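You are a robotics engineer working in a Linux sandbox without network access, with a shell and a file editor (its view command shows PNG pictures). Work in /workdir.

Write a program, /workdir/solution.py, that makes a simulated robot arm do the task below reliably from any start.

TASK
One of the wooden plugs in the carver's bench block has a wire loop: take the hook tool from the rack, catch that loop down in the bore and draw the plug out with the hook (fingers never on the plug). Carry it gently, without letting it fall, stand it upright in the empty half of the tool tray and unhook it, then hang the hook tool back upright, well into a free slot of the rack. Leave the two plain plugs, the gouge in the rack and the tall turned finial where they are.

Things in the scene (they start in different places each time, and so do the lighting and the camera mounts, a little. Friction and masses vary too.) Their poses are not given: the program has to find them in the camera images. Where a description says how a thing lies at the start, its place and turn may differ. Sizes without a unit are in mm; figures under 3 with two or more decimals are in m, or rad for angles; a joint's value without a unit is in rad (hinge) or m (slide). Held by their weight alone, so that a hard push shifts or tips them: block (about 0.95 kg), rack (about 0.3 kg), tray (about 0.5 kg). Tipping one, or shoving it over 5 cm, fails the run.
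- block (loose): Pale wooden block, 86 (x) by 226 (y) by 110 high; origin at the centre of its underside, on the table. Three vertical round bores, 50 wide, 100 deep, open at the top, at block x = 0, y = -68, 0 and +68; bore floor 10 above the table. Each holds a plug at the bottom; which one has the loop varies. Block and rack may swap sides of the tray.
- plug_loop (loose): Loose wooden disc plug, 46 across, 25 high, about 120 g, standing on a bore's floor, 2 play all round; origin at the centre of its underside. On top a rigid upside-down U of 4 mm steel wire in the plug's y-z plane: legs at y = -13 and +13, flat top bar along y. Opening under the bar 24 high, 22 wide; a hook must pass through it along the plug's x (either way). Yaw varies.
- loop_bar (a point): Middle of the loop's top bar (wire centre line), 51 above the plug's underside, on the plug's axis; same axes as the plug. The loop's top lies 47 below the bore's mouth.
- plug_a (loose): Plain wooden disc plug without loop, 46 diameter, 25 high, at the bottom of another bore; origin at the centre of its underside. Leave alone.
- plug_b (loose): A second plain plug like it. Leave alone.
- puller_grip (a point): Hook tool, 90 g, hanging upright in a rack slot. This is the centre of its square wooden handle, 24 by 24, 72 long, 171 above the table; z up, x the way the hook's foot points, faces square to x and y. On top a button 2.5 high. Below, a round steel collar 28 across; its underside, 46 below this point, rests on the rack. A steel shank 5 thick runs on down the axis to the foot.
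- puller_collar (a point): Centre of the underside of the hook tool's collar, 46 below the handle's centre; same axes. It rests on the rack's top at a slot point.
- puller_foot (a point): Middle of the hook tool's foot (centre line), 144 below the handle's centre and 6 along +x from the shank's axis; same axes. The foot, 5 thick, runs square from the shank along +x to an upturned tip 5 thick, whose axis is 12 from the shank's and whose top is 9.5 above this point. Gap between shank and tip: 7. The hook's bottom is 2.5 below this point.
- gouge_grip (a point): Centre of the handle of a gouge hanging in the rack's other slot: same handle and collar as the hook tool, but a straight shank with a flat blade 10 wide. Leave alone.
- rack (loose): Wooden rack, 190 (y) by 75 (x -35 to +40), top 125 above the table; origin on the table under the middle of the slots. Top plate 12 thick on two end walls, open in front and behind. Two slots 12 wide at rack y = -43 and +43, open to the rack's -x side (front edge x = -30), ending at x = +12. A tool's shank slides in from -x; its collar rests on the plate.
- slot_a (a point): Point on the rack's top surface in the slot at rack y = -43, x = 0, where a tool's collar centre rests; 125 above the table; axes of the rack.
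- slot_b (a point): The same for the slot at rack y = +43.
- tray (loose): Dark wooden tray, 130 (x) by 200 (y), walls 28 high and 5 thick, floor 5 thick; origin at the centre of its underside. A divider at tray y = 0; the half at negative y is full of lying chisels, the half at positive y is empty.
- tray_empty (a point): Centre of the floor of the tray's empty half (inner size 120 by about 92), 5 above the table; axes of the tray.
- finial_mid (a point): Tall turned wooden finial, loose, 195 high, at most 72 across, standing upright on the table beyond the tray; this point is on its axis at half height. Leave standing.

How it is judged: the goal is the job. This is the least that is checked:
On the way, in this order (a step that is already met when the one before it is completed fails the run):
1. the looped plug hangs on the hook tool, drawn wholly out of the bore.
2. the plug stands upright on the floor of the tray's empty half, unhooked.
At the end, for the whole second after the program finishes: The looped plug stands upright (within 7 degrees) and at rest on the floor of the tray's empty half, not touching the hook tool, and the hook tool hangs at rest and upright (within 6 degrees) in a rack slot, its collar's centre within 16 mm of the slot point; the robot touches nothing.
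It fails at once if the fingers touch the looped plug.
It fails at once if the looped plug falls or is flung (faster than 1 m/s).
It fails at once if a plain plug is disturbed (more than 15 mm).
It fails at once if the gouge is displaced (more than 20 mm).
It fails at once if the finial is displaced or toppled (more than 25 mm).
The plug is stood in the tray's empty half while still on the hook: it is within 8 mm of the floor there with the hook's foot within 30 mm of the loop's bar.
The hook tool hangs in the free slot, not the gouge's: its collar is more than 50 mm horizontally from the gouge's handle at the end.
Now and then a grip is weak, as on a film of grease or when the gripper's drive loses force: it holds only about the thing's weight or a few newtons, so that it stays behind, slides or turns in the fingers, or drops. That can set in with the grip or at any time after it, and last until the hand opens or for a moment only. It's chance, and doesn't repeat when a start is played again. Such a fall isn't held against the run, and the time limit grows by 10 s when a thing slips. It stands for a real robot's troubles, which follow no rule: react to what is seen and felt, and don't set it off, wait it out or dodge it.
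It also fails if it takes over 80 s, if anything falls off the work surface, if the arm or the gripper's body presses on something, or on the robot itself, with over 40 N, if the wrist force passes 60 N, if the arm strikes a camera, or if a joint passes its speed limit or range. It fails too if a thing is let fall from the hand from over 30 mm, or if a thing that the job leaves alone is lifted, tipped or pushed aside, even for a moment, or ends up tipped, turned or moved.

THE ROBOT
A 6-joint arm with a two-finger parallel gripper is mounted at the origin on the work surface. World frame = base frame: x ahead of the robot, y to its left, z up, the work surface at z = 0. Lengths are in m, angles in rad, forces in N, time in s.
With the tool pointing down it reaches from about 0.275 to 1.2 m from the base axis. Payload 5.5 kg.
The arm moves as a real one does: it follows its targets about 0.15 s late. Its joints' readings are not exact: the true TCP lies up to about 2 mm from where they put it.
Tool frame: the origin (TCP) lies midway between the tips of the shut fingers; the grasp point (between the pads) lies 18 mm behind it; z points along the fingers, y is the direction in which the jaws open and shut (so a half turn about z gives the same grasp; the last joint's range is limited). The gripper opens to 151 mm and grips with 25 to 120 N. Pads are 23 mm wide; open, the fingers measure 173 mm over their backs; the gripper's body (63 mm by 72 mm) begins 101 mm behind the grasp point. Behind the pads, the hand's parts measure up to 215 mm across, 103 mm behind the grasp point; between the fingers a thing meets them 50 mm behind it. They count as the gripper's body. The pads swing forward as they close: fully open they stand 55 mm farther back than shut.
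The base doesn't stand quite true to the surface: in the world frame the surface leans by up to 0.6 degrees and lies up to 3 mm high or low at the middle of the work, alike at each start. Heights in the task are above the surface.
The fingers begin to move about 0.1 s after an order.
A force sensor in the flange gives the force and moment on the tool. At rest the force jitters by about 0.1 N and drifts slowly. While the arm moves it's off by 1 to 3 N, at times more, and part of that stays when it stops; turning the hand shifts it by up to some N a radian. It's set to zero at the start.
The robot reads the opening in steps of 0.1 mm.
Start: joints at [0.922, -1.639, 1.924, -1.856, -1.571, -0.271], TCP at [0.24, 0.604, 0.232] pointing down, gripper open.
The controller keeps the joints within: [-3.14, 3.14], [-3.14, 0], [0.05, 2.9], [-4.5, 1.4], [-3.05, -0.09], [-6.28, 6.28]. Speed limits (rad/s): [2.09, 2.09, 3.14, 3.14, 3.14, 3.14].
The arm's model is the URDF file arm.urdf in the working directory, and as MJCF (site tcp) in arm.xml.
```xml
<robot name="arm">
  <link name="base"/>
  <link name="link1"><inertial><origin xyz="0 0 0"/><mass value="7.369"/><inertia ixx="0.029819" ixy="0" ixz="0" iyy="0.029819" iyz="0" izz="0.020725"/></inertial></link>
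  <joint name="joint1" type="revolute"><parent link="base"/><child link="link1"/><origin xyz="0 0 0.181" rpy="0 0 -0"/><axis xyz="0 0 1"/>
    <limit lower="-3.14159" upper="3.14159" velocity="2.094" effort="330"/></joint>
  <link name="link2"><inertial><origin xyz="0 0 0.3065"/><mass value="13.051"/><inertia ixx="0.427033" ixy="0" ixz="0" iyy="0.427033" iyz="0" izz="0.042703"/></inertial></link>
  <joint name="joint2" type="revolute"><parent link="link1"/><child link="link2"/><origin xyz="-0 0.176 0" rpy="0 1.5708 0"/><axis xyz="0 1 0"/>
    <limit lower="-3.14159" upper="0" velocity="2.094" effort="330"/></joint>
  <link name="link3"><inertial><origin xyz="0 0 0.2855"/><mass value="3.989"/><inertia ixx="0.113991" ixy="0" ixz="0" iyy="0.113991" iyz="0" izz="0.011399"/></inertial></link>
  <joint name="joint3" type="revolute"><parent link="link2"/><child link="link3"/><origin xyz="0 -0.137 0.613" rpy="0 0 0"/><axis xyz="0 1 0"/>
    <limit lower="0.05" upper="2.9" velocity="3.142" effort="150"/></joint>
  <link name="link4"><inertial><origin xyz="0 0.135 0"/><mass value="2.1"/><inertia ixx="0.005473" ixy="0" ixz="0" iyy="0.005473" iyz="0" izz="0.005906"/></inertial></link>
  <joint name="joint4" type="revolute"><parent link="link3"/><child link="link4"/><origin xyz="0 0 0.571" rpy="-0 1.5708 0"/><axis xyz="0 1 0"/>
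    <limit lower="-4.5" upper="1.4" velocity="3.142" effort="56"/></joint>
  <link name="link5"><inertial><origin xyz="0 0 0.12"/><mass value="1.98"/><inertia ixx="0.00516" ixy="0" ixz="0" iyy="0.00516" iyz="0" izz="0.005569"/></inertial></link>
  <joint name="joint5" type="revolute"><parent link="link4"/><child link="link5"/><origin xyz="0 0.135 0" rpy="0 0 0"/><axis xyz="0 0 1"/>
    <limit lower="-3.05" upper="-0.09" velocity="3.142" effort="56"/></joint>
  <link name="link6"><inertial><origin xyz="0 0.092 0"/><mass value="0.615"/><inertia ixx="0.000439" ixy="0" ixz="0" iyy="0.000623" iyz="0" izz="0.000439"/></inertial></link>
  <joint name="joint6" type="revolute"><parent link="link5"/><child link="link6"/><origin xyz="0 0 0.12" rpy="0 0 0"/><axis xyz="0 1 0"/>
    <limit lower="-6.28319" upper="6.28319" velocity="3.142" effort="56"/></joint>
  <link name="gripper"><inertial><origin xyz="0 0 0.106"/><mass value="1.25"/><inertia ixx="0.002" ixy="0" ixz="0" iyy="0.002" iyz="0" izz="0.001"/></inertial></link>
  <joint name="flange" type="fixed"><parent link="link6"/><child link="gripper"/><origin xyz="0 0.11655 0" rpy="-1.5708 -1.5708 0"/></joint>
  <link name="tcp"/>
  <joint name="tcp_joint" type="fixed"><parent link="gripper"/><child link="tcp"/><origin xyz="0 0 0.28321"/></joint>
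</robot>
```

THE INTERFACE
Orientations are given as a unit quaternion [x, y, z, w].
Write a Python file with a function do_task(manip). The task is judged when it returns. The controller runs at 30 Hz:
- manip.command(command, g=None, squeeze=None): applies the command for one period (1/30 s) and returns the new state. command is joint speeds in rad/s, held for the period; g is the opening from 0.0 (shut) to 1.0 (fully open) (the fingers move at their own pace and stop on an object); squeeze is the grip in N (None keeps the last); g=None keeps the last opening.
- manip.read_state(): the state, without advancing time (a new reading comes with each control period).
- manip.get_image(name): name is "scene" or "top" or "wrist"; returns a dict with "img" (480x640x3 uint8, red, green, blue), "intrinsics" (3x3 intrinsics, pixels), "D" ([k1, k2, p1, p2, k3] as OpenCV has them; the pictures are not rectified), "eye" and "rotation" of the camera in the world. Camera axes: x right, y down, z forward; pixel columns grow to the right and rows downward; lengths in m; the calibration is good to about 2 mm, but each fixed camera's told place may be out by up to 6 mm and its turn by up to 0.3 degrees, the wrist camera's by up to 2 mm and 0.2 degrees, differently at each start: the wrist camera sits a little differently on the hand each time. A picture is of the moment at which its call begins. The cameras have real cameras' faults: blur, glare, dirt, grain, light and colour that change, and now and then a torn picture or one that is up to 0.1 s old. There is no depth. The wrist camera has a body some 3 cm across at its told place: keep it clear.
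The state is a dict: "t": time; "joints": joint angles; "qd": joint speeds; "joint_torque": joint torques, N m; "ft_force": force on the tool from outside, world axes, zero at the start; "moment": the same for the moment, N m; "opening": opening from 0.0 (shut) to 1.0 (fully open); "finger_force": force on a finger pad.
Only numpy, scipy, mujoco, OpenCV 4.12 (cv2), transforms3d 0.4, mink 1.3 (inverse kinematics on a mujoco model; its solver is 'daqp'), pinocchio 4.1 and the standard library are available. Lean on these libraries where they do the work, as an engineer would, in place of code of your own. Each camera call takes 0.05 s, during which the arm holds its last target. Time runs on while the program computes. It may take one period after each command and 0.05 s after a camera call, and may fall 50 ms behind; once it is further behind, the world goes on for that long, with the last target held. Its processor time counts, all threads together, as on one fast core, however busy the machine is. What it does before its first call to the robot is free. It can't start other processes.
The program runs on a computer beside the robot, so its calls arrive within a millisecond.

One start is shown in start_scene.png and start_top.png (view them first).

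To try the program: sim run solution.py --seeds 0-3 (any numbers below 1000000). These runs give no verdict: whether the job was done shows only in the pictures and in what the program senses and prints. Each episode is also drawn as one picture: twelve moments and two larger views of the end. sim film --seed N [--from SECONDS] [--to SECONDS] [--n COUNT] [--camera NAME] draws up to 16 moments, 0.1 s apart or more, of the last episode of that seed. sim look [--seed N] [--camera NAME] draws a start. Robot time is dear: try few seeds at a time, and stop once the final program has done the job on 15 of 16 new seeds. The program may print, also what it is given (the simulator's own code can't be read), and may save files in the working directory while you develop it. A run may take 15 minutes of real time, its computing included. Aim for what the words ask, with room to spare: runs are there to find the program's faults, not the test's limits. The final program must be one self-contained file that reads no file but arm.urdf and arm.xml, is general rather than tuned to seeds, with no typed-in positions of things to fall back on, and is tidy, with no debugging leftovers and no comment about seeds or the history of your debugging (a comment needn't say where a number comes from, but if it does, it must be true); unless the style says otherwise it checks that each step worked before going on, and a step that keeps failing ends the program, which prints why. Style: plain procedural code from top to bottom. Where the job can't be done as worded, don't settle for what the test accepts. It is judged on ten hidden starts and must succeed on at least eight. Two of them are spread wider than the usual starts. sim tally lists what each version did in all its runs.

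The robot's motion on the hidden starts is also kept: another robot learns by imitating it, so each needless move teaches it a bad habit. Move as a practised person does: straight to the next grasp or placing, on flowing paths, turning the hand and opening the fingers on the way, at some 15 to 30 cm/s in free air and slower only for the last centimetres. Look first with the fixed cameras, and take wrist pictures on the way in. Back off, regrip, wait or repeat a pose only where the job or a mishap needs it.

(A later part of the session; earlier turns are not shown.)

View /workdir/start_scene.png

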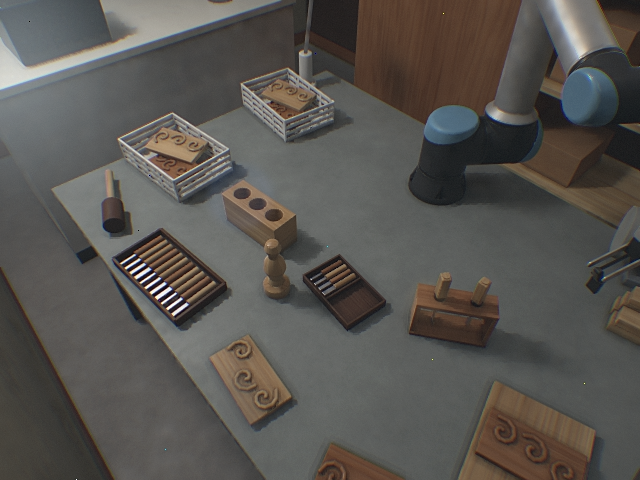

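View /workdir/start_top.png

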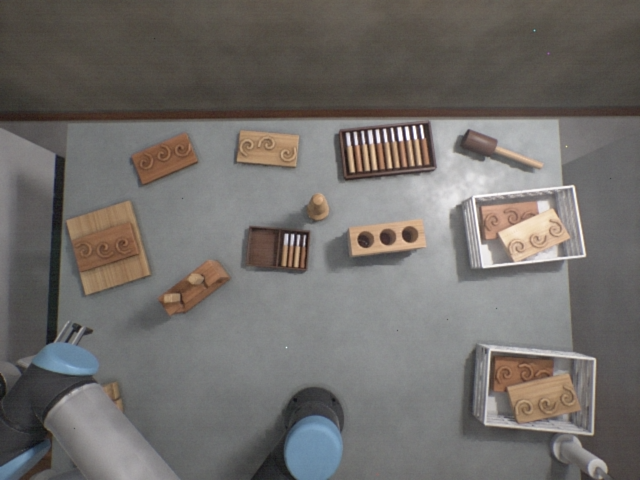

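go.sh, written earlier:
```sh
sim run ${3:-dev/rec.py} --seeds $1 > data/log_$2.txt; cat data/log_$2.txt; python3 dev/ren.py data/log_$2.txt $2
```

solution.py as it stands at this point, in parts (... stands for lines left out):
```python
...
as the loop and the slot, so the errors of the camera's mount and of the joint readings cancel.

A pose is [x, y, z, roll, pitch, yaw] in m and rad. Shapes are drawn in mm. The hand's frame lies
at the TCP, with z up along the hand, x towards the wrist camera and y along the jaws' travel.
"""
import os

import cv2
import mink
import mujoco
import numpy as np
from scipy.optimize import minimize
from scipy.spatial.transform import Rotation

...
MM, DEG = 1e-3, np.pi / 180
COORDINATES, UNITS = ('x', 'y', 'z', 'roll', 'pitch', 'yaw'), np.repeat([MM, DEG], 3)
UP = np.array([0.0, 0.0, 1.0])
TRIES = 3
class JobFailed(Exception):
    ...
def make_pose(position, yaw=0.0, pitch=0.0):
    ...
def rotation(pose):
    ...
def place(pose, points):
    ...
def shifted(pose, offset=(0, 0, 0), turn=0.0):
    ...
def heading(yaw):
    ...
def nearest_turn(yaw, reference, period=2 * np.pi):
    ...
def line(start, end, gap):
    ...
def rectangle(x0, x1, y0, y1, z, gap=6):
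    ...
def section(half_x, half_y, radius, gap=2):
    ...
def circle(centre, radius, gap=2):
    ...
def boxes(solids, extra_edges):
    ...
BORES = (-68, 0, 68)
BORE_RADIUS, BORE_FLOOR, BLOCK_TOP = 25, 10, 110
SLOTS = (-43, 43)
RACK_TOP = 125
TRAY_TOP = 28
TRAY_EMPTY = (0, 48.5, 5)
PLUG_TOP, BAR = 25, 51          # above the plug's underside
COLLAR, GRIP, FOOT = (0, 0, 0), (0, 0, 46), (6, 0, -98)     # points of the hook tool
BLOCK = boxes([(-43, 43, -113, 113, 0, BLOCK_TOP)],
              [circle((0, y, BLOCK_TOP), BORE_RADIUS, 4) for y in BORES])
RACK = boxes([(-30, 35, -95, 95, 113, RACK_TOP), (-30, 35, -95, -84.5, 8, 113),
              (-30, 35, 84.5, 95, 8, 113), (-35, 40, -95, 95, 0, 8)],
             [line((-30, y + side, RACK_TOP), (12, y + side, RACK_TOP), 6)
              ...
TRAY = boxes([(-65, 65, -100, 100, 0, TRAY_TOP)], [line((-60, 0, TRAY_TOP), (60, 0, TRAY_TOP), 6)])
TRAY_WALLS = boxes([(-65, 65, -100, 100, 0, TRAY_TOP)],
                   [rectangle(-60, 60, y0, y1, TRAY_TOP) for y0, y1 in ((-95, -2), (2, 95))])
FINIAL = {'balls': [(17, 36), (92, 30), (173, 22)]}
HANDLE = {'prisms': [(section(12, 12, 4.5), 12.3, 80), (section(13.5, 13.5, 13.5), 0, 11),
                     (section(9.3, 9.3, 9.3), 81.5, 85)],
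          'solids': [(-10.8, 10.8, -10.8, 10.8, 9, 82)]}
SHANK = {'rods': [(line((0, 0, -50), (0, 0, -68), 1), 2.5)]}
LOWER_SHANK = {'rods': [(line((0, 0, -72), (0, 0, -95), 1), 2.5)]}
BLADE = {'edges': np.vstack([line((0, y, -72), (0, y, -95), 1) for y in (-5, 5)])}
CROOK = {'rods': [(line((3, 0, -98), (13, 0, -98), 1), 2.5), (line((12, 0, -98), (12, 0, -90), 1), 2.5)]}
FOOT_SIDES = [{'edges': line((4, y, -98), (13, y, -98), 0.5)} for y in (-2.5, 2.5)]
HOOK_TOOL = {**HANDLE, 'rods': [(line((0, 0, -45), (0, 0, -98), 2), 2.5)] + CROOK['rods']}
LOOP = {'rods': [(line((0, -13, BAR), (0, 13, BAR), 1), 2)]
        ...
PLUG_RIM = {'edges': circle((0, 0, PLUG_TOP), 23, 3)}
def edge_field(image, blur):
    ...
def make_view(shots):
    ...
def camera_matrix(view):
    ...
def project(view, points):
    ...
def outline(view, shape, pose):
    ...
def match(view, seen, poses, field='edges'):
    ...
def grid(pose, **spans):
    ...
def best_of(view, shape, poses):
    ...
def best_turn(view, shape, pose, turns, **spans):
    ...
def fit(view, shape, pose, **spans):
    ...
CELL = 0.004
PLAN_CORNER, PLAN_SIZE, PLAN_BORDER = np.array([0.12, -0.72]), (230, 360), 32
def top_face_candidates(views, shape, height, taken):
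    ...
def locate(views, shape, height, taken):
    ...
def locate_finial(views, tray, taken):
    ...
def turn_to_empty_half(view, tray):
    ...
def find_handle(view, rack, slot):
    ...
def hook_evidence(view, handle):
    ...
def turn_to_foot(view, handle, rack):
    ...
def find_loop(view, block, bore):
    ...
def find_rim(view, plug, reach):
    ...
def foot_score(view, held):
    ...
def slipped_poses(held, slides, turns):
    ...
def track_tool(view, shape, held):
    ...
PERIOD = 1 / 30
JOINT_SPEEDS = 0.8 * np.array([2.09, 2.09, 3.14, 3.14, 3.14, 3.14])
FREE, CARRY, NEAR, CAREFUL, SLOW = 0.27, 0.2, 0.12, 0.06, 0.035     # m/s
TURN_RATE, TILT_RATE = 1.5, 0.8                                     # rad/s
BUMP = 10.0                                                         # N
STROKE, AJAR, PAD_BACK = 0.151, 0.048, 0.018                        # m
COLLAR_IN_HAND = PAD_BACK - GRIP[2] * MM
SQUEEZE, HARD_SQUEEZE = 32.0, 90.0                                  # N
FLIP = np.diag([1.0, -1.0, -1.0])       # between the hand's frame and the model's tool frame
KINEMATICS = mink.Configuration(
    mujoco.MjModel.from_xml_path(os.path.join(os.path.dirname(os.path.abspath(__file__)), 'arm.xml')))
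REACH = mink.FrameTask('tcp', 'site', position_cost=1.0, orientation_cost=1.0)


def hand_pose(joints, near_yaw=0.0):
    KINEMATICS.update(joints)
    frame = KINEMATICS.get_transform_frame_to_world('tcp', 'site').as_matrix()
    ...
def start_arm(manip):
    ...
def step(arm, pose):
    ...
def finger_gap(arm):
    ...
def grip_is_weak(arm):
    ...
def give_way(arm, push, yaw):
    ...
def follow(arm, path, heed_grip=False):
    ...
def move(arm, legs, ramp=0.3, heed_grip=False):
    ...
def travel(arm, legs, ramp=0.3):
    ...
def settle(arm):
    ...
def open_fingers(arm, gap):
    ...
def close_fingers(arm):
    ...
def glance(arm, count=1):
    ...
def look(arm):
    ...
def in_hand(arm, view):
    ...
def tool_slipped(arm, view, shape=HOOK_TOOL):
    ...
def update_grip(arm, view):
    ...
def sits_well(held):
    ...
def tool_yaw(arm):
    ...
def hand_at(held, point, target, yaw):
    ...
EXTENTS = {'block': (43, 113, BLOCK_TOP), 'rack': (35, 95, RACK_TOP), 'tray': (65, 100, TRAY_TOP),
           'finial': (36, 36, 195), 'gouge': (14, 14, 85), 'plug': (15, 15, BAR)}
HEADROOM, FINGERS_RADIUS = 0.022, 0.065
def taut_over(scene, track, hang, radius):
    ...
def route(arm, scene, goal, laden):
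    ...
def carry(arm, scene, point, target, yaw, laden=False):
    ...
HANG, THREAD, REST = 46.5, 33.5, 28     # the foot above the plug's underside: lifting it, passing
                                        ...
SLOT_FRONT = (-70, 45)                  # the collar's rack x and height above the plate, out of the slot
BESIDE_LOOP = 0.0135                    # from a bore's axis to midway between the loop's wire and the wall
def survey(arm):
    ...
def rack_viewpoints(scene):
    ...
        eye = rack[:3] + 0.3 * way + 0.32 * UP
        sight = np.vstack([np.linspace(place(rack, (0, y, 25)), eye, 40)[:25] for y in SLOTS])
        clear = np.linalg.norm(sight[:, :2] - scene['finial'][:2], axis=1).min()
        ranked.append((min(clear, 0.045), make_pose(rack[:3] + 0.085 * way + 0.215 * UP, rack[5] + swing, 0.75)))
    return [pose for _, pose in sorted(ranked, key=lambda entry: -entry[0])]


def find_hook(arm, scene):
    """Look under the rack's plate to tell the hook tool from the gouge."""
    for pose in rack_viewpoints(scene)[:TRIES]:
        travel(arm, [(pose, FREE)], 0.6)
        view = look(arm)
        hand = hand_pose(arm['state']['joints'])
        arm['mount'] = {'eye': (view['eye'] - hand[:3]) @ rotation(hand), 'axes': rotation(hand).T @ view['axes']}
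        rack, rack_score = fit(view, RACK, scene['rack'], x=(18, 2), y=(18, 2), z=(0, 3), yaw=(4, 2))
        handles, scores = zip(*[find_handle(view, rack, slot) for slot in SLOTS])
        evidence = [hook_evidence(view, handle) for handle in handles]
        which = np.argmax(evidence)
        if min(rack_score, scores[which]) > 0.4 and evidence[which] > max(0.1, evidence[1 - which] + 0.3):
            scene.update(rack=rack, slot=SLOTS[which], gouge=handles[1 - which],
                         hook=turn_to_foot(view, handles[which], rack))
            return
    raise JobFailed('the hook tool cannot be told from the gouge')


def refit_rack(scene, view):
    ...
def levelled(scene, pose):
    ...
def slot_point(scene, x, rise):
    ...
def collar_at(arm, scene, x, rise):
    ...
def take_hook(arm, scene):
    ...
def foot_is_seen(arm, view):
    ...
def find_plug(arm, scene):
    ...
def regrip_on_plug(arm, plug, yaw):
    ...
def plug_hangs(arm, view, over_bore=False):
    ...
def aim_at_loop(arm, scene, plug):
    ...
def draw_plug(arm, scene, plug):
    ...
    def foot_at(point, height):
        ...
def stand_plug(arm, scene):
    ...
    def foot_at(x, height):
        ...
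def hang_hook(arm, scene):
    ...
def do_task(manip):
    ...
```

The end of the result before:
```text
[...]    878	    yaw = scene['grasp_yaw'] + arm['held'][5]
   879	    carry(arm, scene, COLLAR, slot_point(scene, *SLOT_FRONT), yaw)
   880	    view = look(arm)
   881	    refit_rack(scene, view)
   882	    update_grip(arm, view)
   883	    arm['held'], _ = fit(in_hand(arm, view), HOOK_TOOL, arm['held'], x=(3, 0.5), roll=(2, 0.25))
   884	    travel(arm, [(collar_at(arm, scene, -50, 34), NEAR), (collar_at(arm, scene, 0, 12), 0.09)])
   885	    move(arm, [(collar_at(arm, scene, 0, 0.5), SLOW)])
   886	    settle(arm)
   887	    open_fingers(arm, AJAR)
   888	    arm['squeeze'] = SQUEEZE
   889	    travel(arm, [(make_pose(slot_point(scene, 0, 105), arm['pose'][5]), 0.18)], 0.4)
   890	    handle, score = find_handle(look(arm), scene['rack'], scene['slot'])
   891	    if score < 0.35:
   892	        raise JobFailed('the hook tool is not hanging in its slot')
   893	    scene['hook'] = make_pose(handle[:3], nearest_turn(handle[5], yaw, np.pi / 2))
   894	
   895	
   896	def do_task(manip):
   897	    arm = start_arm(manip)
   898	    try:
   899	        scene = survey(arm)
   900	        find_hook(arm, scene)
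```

```bash
cd /workdir && cat -n solution.py | sed -n 896,960p; cat dev/ed.py; cat dev/go.sh; cat dev/rec.py; cat dev/fault.py; sim tally; sim --help
```

```text
   896	def do_task(manip):
   897	    arm = start_arm(manip)
   898	    try:
   899	        scene = survey(arm)
   900	        find_hook(arm, scene)
   901	        take_hook(arm, scene)
   902	        for _ in range(TRIES + 1):
   903	            if not sits_well(arm['held']):
   904	                print('The tool sits badly in the fingers; hanging it up to grip it again.')
   905	                hang_hook(arm, scene)
   906	                take_hook(arm, scene)
   907	            plug = find_plug(arm, scene)
   908	            if plug is not None:
   909	                plug = aim_at_loop(arm, scene, plug)
   910	            if plug is not None and draw_plug(arm, scene, plug) and stand_plug(arm, scene):
   911	                break
   912	        else:
   913	            raise JobFailed('the plug could not be drawn out and brought to the tray')
   914	        hang_hook(arm, scene)
   915	        print('Done: the plug stands in the tray and the hook tool hangs in the rack.')
   916	    except JobFailed as reason:
   917	        print('Stopped:', reason)
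def edit(path,*pairs):
    s=open(path).read()
    for a,b in pairs:
        if isinstance(a,tuple):
            i=s.index(a[0]);j=s.index(a[1],i);s=s[:i]+b+s[j:]
        else:
            assert s.count(a)==1,(s.count(a),a);s=s.replace(a,b)
    open(path,'w').write(s)
sim run ${3:-dev/rec.py} --seeds $1 > data/log_$2.txt; cat data/log_$2.txt; python3 dev/ren.py data/log_$2.txt $2
import sys,pickle,time,traceback,numpy as np
sys.path.insert(0,'/workdir')
import solution as S
np.set_printoptions(suppress=True,linewidth=200,precision=4,legacy='1.25')
class Rec:
    def __init__(s,m): s.m=m;s.log=[];s.shots=[]
    def command(s,c,g=None,squeeze=None):
        st=s.m.command(c,g,squeeze);s.log.append((np.array(c),g,st));return st
    def read_state(s): return s.m.read_state()
    def get_image(s,n):
        d=s.m.get_image(n);f=sys._getframe(1);names=[];loc={}
        while f:
            if f.f_globals is S.__dict__:
                names.append(f.f_code.co_name)
                for k in('held','scene','arm','plug','hook'):
                    if k in f.f_locals and k not in loc:
                        v=f.f_locals[k];loc[k]={a:b for a,b in v.items() if a!='manip'} if isinstance(v,dict) else v
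            f=f.f_back
        s.shots.append((n,d,len(s.log),names,loc,sys._getframe(1).f_locals.get('count',3)));return d
LOG=[]
def spy(name):
    f=getattr(S,name)
    def g(*a,**k):
        r=f(*a,**k);caller=sys._getframe(1).f_code.co_name
        if name in('fit','best_turn') and caller in('find_loop','find_handle'): return r
        sc=r[1] if isinstance(r,tuple) else r
        LOG.append('%s:%s=%.2f'%(caller[:9],name[:6],sc));return r
    setattr(S,name,g)
for n in('locate','locate_finial','fit','find_handle','hook_evidence','find_loop','find_rim','best_turn','foot_score','track_tool'):spy(n)
def do_task(m):
    r=Rec(m);tag='%d'%(time.time_ns()%10**12);print(tag)
    try: S.do_task(r)
    except Exception: traceback.print_exc(file=sys.stdout)
    finally: ff=[l[2]['finger_force'] for l in r.log if l[1]==0 and l[2]['opening']<.16];print('finger force',np.percentile(ff or [0],[0,2,50,100]).round(0));print(' '.join(LOG));pickle.dump(dict(log=r.log,shots=r.shots),open('/workdir/data/cap_%s.pkl'%tag,'wb'))
# Development only: injects faults to exercise the recoveries. The fault is read from dev/fault.txt.
import sys;sys.path.insert(0,'/workdir/dev')
import rec,numpy as np
from rec import S
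F=open('/workdir/dev/fault.txt').read().split()
def where():
    f=sys._getframe(1);n=[]
    while f:
        if f.f_globals is S.__dict__: n.append(f.f_code.co_name)
        f=f.f_back
    return n
cnt={}
base=rec.Rec.command
def command(s,c,g=None,squeeze=None):
    w=where()
    for f in F:
        if f.startswith('slide:'):
            _,fn,at,n=f.split(':')
            if fn in w or cnt.get(f,0)>=int(at):
                cnt[f]=cnt.get(f,0)+1
                if int(at)<=cnt[f]<int(at)+int(n): g=.0243/.151
    return base(s,c,g,squeeze)
rec.Rec.command=command
for f in F:
    if f.startswith('turn:'):
        def tf(*a,_f=S.turn_to_foot,_d=float(f.split(':')[1])): return S.shifted(_f(*a),turn=np.radians(_d))
        S.turn_to_foot=tf
    if f.startswith('aim:'):
        def aim(*a,_f=S.aim_at_loop,_d=float(f.split(':')[1])):
            p=_f(*a);cnt['aim']=cnt.get('aim',0)+1
            return S.shifted(p,[0,0,_d*1e-3]) if cnt['aim']==1 else p
        S.aim_at_loop=aim
    if f.startswith('tilt:'):
        # grips with the hand tilted, so that the tool sits turned in the fingers without the program knowing
        def take(arm,scene,_f=S.take_hook,_d=np.radians(float(f.split(':')[1]))):
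            cnt['take']=cnt.get('take',0)+1
            if cnt['take']>1: return _f(arm,scene)
            hook=scene['hook'];yaw=scene['grasp_yaw']=S.nearest_turn(hook[5]+np.pi/2,arm['pose'][5],np.pi)
            g=S.make_pose(S.place(hook,S.GRIP),yaw,_d);g[:3]-=S.rotation(g)[:,2]*.018
            arm['opening']=S.AJAR;S.travel(arm,[(S.shifted(g,.085*S.UP),.27),(g,.1)],.4);S.settle(arm);S.close_fingers(arm)
            out=-.07*S.heading(scene['rack'][5])+.045*S.UP
            S.travel(arm,[(S.shifted(g,.035*S.UP),.08),(S.shifted(g,out),.1)])
            arm['held']=S.make_pose(S.COLLAR_IN_HAND*S.UP,S.nearest_turn(hook[5]-yaw,0))
        S.take_hook=take
    if f.startswith('weak:'):
        def weak(arm,_f=S.grip_is_weak,_fn=f.split(':')[1]):
            if sys._getframe(1).f_code.co_name==_fn and not cnt.get(_fn): cnt[_fn]=1;return True
            return _f(arm)
        S.grip_is_weak=weak
do_task=rec.do_task
version 1, dev/cap.py: 2 runs, on seeds 0-1; peak wrist force 0 N, highest fall 0 mm, largest shift of a thing to be left alone 0 mm
version 2, dev/cap.py: 16 runs, on seeds 0-15; peak wrist force 0 N, highest fall 0 mm, largest shift of a thing to be left alone 0 mm
version 3, dev/explore.py: 4 runs, on seeds 0-3; peak wrist force 3 N, highest fall 0 mm, largest shift of a thing to be left alone 0 mm
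version 4, dev/rec.py: 10 runs, on seeds 0-9; peak wrist force 49 N, highest fall 1 mm, largest shift of a thing to be left alone 0 mm
version 5, dev/rec.py: 4 runs, on seeds 4-7; peak wrist force 9 N, highest fall 8 mm, largest shift of a thing to be left alone 4 mm
version 6, dev/rec.py: 8 runs, on seeds 6-13; peak wrist force 5 N, highest fall 1 mm, largest shift of a thing to be left alone 0 mm
version 7, dev/rec.py: 8 runs, on seeds 14-21; peak wrist force 8 N, highest fall 1 mm, largest shift of a thing to be left alone 0 mm
version 8, dev/fault.py: 4 runs, on seeds 22-23; peak wrist force 48 N, highest fall 5 mm, largest shift of a thing to be left alone 0 mm
version 9, dev/fault.py: 4 runs, on seeds 24-27; peak wrist force 25 N, highest fall 2 mm, largest shift of a thing to be left alone 0 mm
The program as it stands hasn't run.
usage: sim [-h] {run,look,film,tally} ...

positional arguments:
  {run,look,film,tally}

options:
  -h, --help            show this help message and exit
```

```bash
cd /workdir && python3 - <<'E'
import sys;sys.path.insert(0,'dev')
from ed import edit
edit('solution.py',
("import os\n\nimport cv2","import cv2"),
("""KINEMATICS = mink.Configuration(
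    mujoco.MjModel.from_xml_path(os.path.join(os.path.dirname(os.path.abspath(__file__)), 'arm.xml')))""",
"""KINEMATICS = mink.Configuration(mujoco.MjModel.from_xml_path('arm.xml'))"""),
(("def find_hook(arm, scene):","        travel(arm, [(pose, FREE)], 0.6)"),
'''def find_hook(arm, scene):
    """Look under the rack's plate to tell the hook tool from the gouge. A blade seen edge on looks
    thin too, so if both tools do, the other viewpoints are tried before the thinner one is taken."""
    for attempt, pose in enumerate(rack_viewpoints(scene)[:TRIES], 1):
'''),
("""        if min(rack_score, scores[which]) > 0.4 and evidence[which] > max(0.1, evidence[1 - which] + 0.3):
""",
"""        told_apart = max(evidence) > max(0.1, min(evidence) + 0.3) and (min(evidence) < 0.2 or attempt == TRIES)
        if told_apart and min(rack_score, scores[which]) > 0.4:
"""))
E
sed -n 1,14p solution.py; awk 'length>116' solution.py; cat dev/t10.py; python3 dev/t10.py f26 f27; cat data/log_f.txt | tail -12
```

```text
"""Draw the looped plug out of the bench block with the hook tool and stand it in the tray.

Things are found by matching the edges of their known shapes to the pictures: first in the two
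fixed cameras, then, exactly, in the wrist camera. The hook is measured in the same wrist pictures
as the loop and the slot, so the errors of the camera's mount and of the joint readings cancel.

A pose is [x, y, z, roll, pitch, yaw] in m and rad. Shapes are drawn in mm. The hand's frame lies
at the TCP, with z up along the hand, x towards the wrist camera and y along the jaws' travel.
"""
import cv2
import mink
import mujoco
import numpy as np
from scipy.optimize import minimize
    bows = [0 * share] + [size * share ** a * (1 - share) ** (3 - a) for a in (1, 2) for size in (-0.6, -0.3, 0.3, 0.6)]
            if plug_hangs(arm, view, over_bore=True) or find_loop(look(arm), scene['block'], scene['bore'])[1] < 0.5:
from util import *
import sys;sys.path.insert(0,'/workdir');import solution as S
from solution import *
for name in sys.argv[1:]:
    V,log=views(S,name)
    hv=[x for x in V if x[1] in('aim_at_loop',)] or [x for x in V if x[1]=='draw_plug'][:1]
    fs=[round(float(foot_score(in_hand(l['arm'],v),l['arm']['held'])),2) for v,_,l,_ in hv]
    sc=V[-1][2]['scene'];r=sc['rack']
    f=lambda v:fit(v,RACK,r,x=(7,1),y=(7,1),yaw=(2,.5))[0]
    r0,r1=f(V[1][0]),f(V[-1][0]);d=(place(r1,(0,sc['slot'],0))-place(r0,(0,sc['slot'],0)))@rotation(r)*1e3
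    h,s=find_handle(V[-1][0],r1,sc['slot']);e=(h[:3]-place(r1,(0,sc['slot'],125)))@rotation(r)*1e3
    dv=[x for x in V if x[1]=='draw_plug'];b=dv[-1][2]['scene']['block']
    b0,b1=(fit(v,BLOCK,b,x=(6,1),y=(6,1),z=(12,2),yaw=(0,1))[0] for v in(hv[-1][0],dv[-1][0]))
    sv=[x for x in V if x[1]=='stand_plug'][-1];t=sv[2]['scene']['tray'];pl=make_pose(place(t,TRAY_EMPTY));p=find_rim(sv[0],pl,10)[0]
    tv=[x for x in V if x[1]=='stand_plug'][0];a=tv[2]['arm'];hp=np.r_[place(a['held'],FOOT-HANG*UP),a['held'][3:]];q=find_rim(in_hand(a,tv[0]),hp,7)[0]
    v0=V[0];sw=np.degrees(v0[2]['arm']['pose'][5]-v0[2]['scene']['rack'][5])
    print(name,'foot@bore',fs,'swing %3.0f'%sw,'rack moved',d[:2].round(1),'%.1fdeg'%np.degrees(r1[5]-r0[5]),'collar off slot',e[:2].round(1),'block moved',((b1-b0)[:2]*1e3).round(1),'plug off centre',((p-pl)[:2]*1e3).round(1),'hang off',((q-hp)[:2]*1e3).round(1))
f26 foot@bore [0.49] swing   0 rack moved [8.1 2.4] 1.7deg collar off slot [-0.9  1.4] block moved [-0.7  0.4] plug off centre [ 0.  -1.6] hang off [0.8 0. ]
f27 foot@bore [0.68] swing   0 rack moved [11.   3.7] 2.1deg collar off slot [0.1 0.1] block moved [-0.3 -0.4] plug off centre [1.6 0. ] hang off [0.8 0. ]
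seed 27: ran (40.83 s, 1.14 s of it while the program computed)
  peaks (forces smoothed over 0.04 s; joint_speed as a share of its limit): {'wrist_N': 20.04, 'joint_speed': 0.37}
  printed:
    915567001672
    The tool has slipped: its foot moved 42 mm.
    The tool sits badly in the fingers; hanging it up to grip it again.
    Done: the plug stands in the tray and the hook tool hangs in the rack.
    finger force [26. 32. 32. 96.]
    survey:locate=0.89 survey:locate=0.81 survey:locate=0.58 survey:locate=0.54 find_hook:fit=0.67 find_hook:find_h=0.73 find_hook:find_h=0.77 find_hook:hook_e=0.64 find_hook:hook_e=-0.03 tool_slip:track_=0.54 tool_slip:track_=0.54 foot_is_s:foot_s=-0.54 foot_is_s:foot_s=0.30 refit_rac:fit=0.44 tool_slip:track_=0.59 hang_hook:fit=0.59 hang_hook:find_h=0.67 refit_rac:fit=0.48 take_hook:best_t=0.69 take_hook:fit=0.71 tool_slip:track_=0.69 tool_slip:track_=0.67 foot_is_s:foot_s=-0.08 foot_is_s:foot_s=0.62 find_plug:fit=0.83 find_plug:find_l=0.06 find_plug:find_l=0.93 find_plug:find_l=0.28 tool_slip:track_=0.69 foot_is_s:foot_s=0.68 foot_is_s:foot_s=-0.15 aim_at_lo:fit=0.75 aim_at_lo:find_l=0.92 tool_slip:track_=0.62 tool_slip:track_=0.64 plug_hang:find_r=0.68 plug_hang:best_t=0.59 tool_slip:track_=0.68 plug_hang:find_r=0.82 stand_plu:fit=0.66 stand_plu:find_r=0.77 refit_rac:fit=0.61 tool_slip:track_=0.70 hang_hook:fit=0.70 hang_hook:find_h=0.68
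seed 27 drawn, picture: /workdir/pics/film_60_27.png
1 run
```

```bash
cd /workdir && python3 - <<'E'
import sys;sys.path.insert(0,'dev')
from ed import edit
edit('solution.py',
("""    bows = [0 * share] + [size * share ** a * (1 - share) ** (3 - a) for a in (1, 2) for size in (-0.6, -0.3, 0.3, 0.6)]
    tracks = [start[:3] + share * span[:3] + bow * side for bow in bows]
    tracks = tracks[:1] + [track for track in tracks[1:] if np.linalg.norm(track[:, :2], axis=1).min() > 0.32]
    ways = [taut_over(scene, track, *load) for track in tracks]
""",
"""    straight = start[:3] + share * span[:3]
    bowed = [straight + size * share ** power * (1 - share) ** (3 - power) * side
             for power in (1, 2) for size in (-0.6, -0.3, 0.3, 0.6)]
    within_reach = [track for track in bowed if np.linalg.norm(track[:, :2], axis=1).min() > 0.32]
    ways = [taut_over(scene, track, *load) for track in [straight] + within_reach]
"""),
("""            if plug_hangs(arm, view, over_bore=True) or find_loop(look(arm), scene['block'], scene['bore'])[1] < 0.5:
                return True
            print('The hook has missed the loop.')
            return False
""",
"""            if plug_hangs(arm, view, over_bore=True):
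                return True
            still_in_bore = find_loop(look(arm), scene['block'], scene['bore'])[1] >= 0.5
            if still_in_bore:
                print('The hook has missed the loop.')
            return not still_in_bore
"""))
E
python3 -m pyflakes solution.py 2>&1 | head; python3 -c "import solution" && sim run solution.py --seeds 100-103
```

```text
seed 100: ran (24.5 s, 0.45 s of it while the program computed)
  peaks (forces smoothed over 0.04 s; joint_speed as a share of its limit): {'wrist_N': 4.9, 'joint_speed': 0.43}
  printed:
    Done: the plug stands in the tray and the hook tool hangs in the rack.
seed 101: ran (31.19 s, 0.56 s of it while the program computed)
  peaks (forces smoothed over 0.04 s; joint_speed as a share of its limit): {'wrist_N': 5.03, 'joint_speed': 0.64}
  printed:
    The tool has slipped: its foot moved 28 mm.
    The tool has slipped: its foot moved 13 mm.
    The grip on the handle does not hold; gripping again.
    Done: the plug stands in the tray and the hook tool hangs in the rack.
seed 102: ran (25.51 s, 0.49 s of it while the program computed)
  peaks (forces smoothed over 0.04 s; joint_speed as a share of its limit): {'wrist_N': 4.95, 'joint_speed': 0.51}
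  printed:
    Done: the plug stands in the tray and the hook tool hangs in the rack.
seed 103: ran (26.67 s, 0.23 s of it while the program computed)
  peaks (forces smoothed over 0.04 s; joint_speed as a share of its limit): {'wrist_N': 3.94, 'joint_speed': 0.7}
  printed:
    Done: the plug stands in the tray and the hook tool hangs in the rack.
seed 100 drawn, picture: /workdir/pics/film_64_100.png
seed 101 drawn, picture: /workdir/pics/film_64_101.png
seed 102 drawn, picture: /workdir/pics/film_64_102.png
seed 103 drawn, picture: /workdir/pics/film_64_103.png
4 run
```

View /workdir/pics/film_64_100.png

View /workdir/pics/film_64_101.png

View /workdir/pics/film_64_102.png

View /workdir/pics/film_64_103.png

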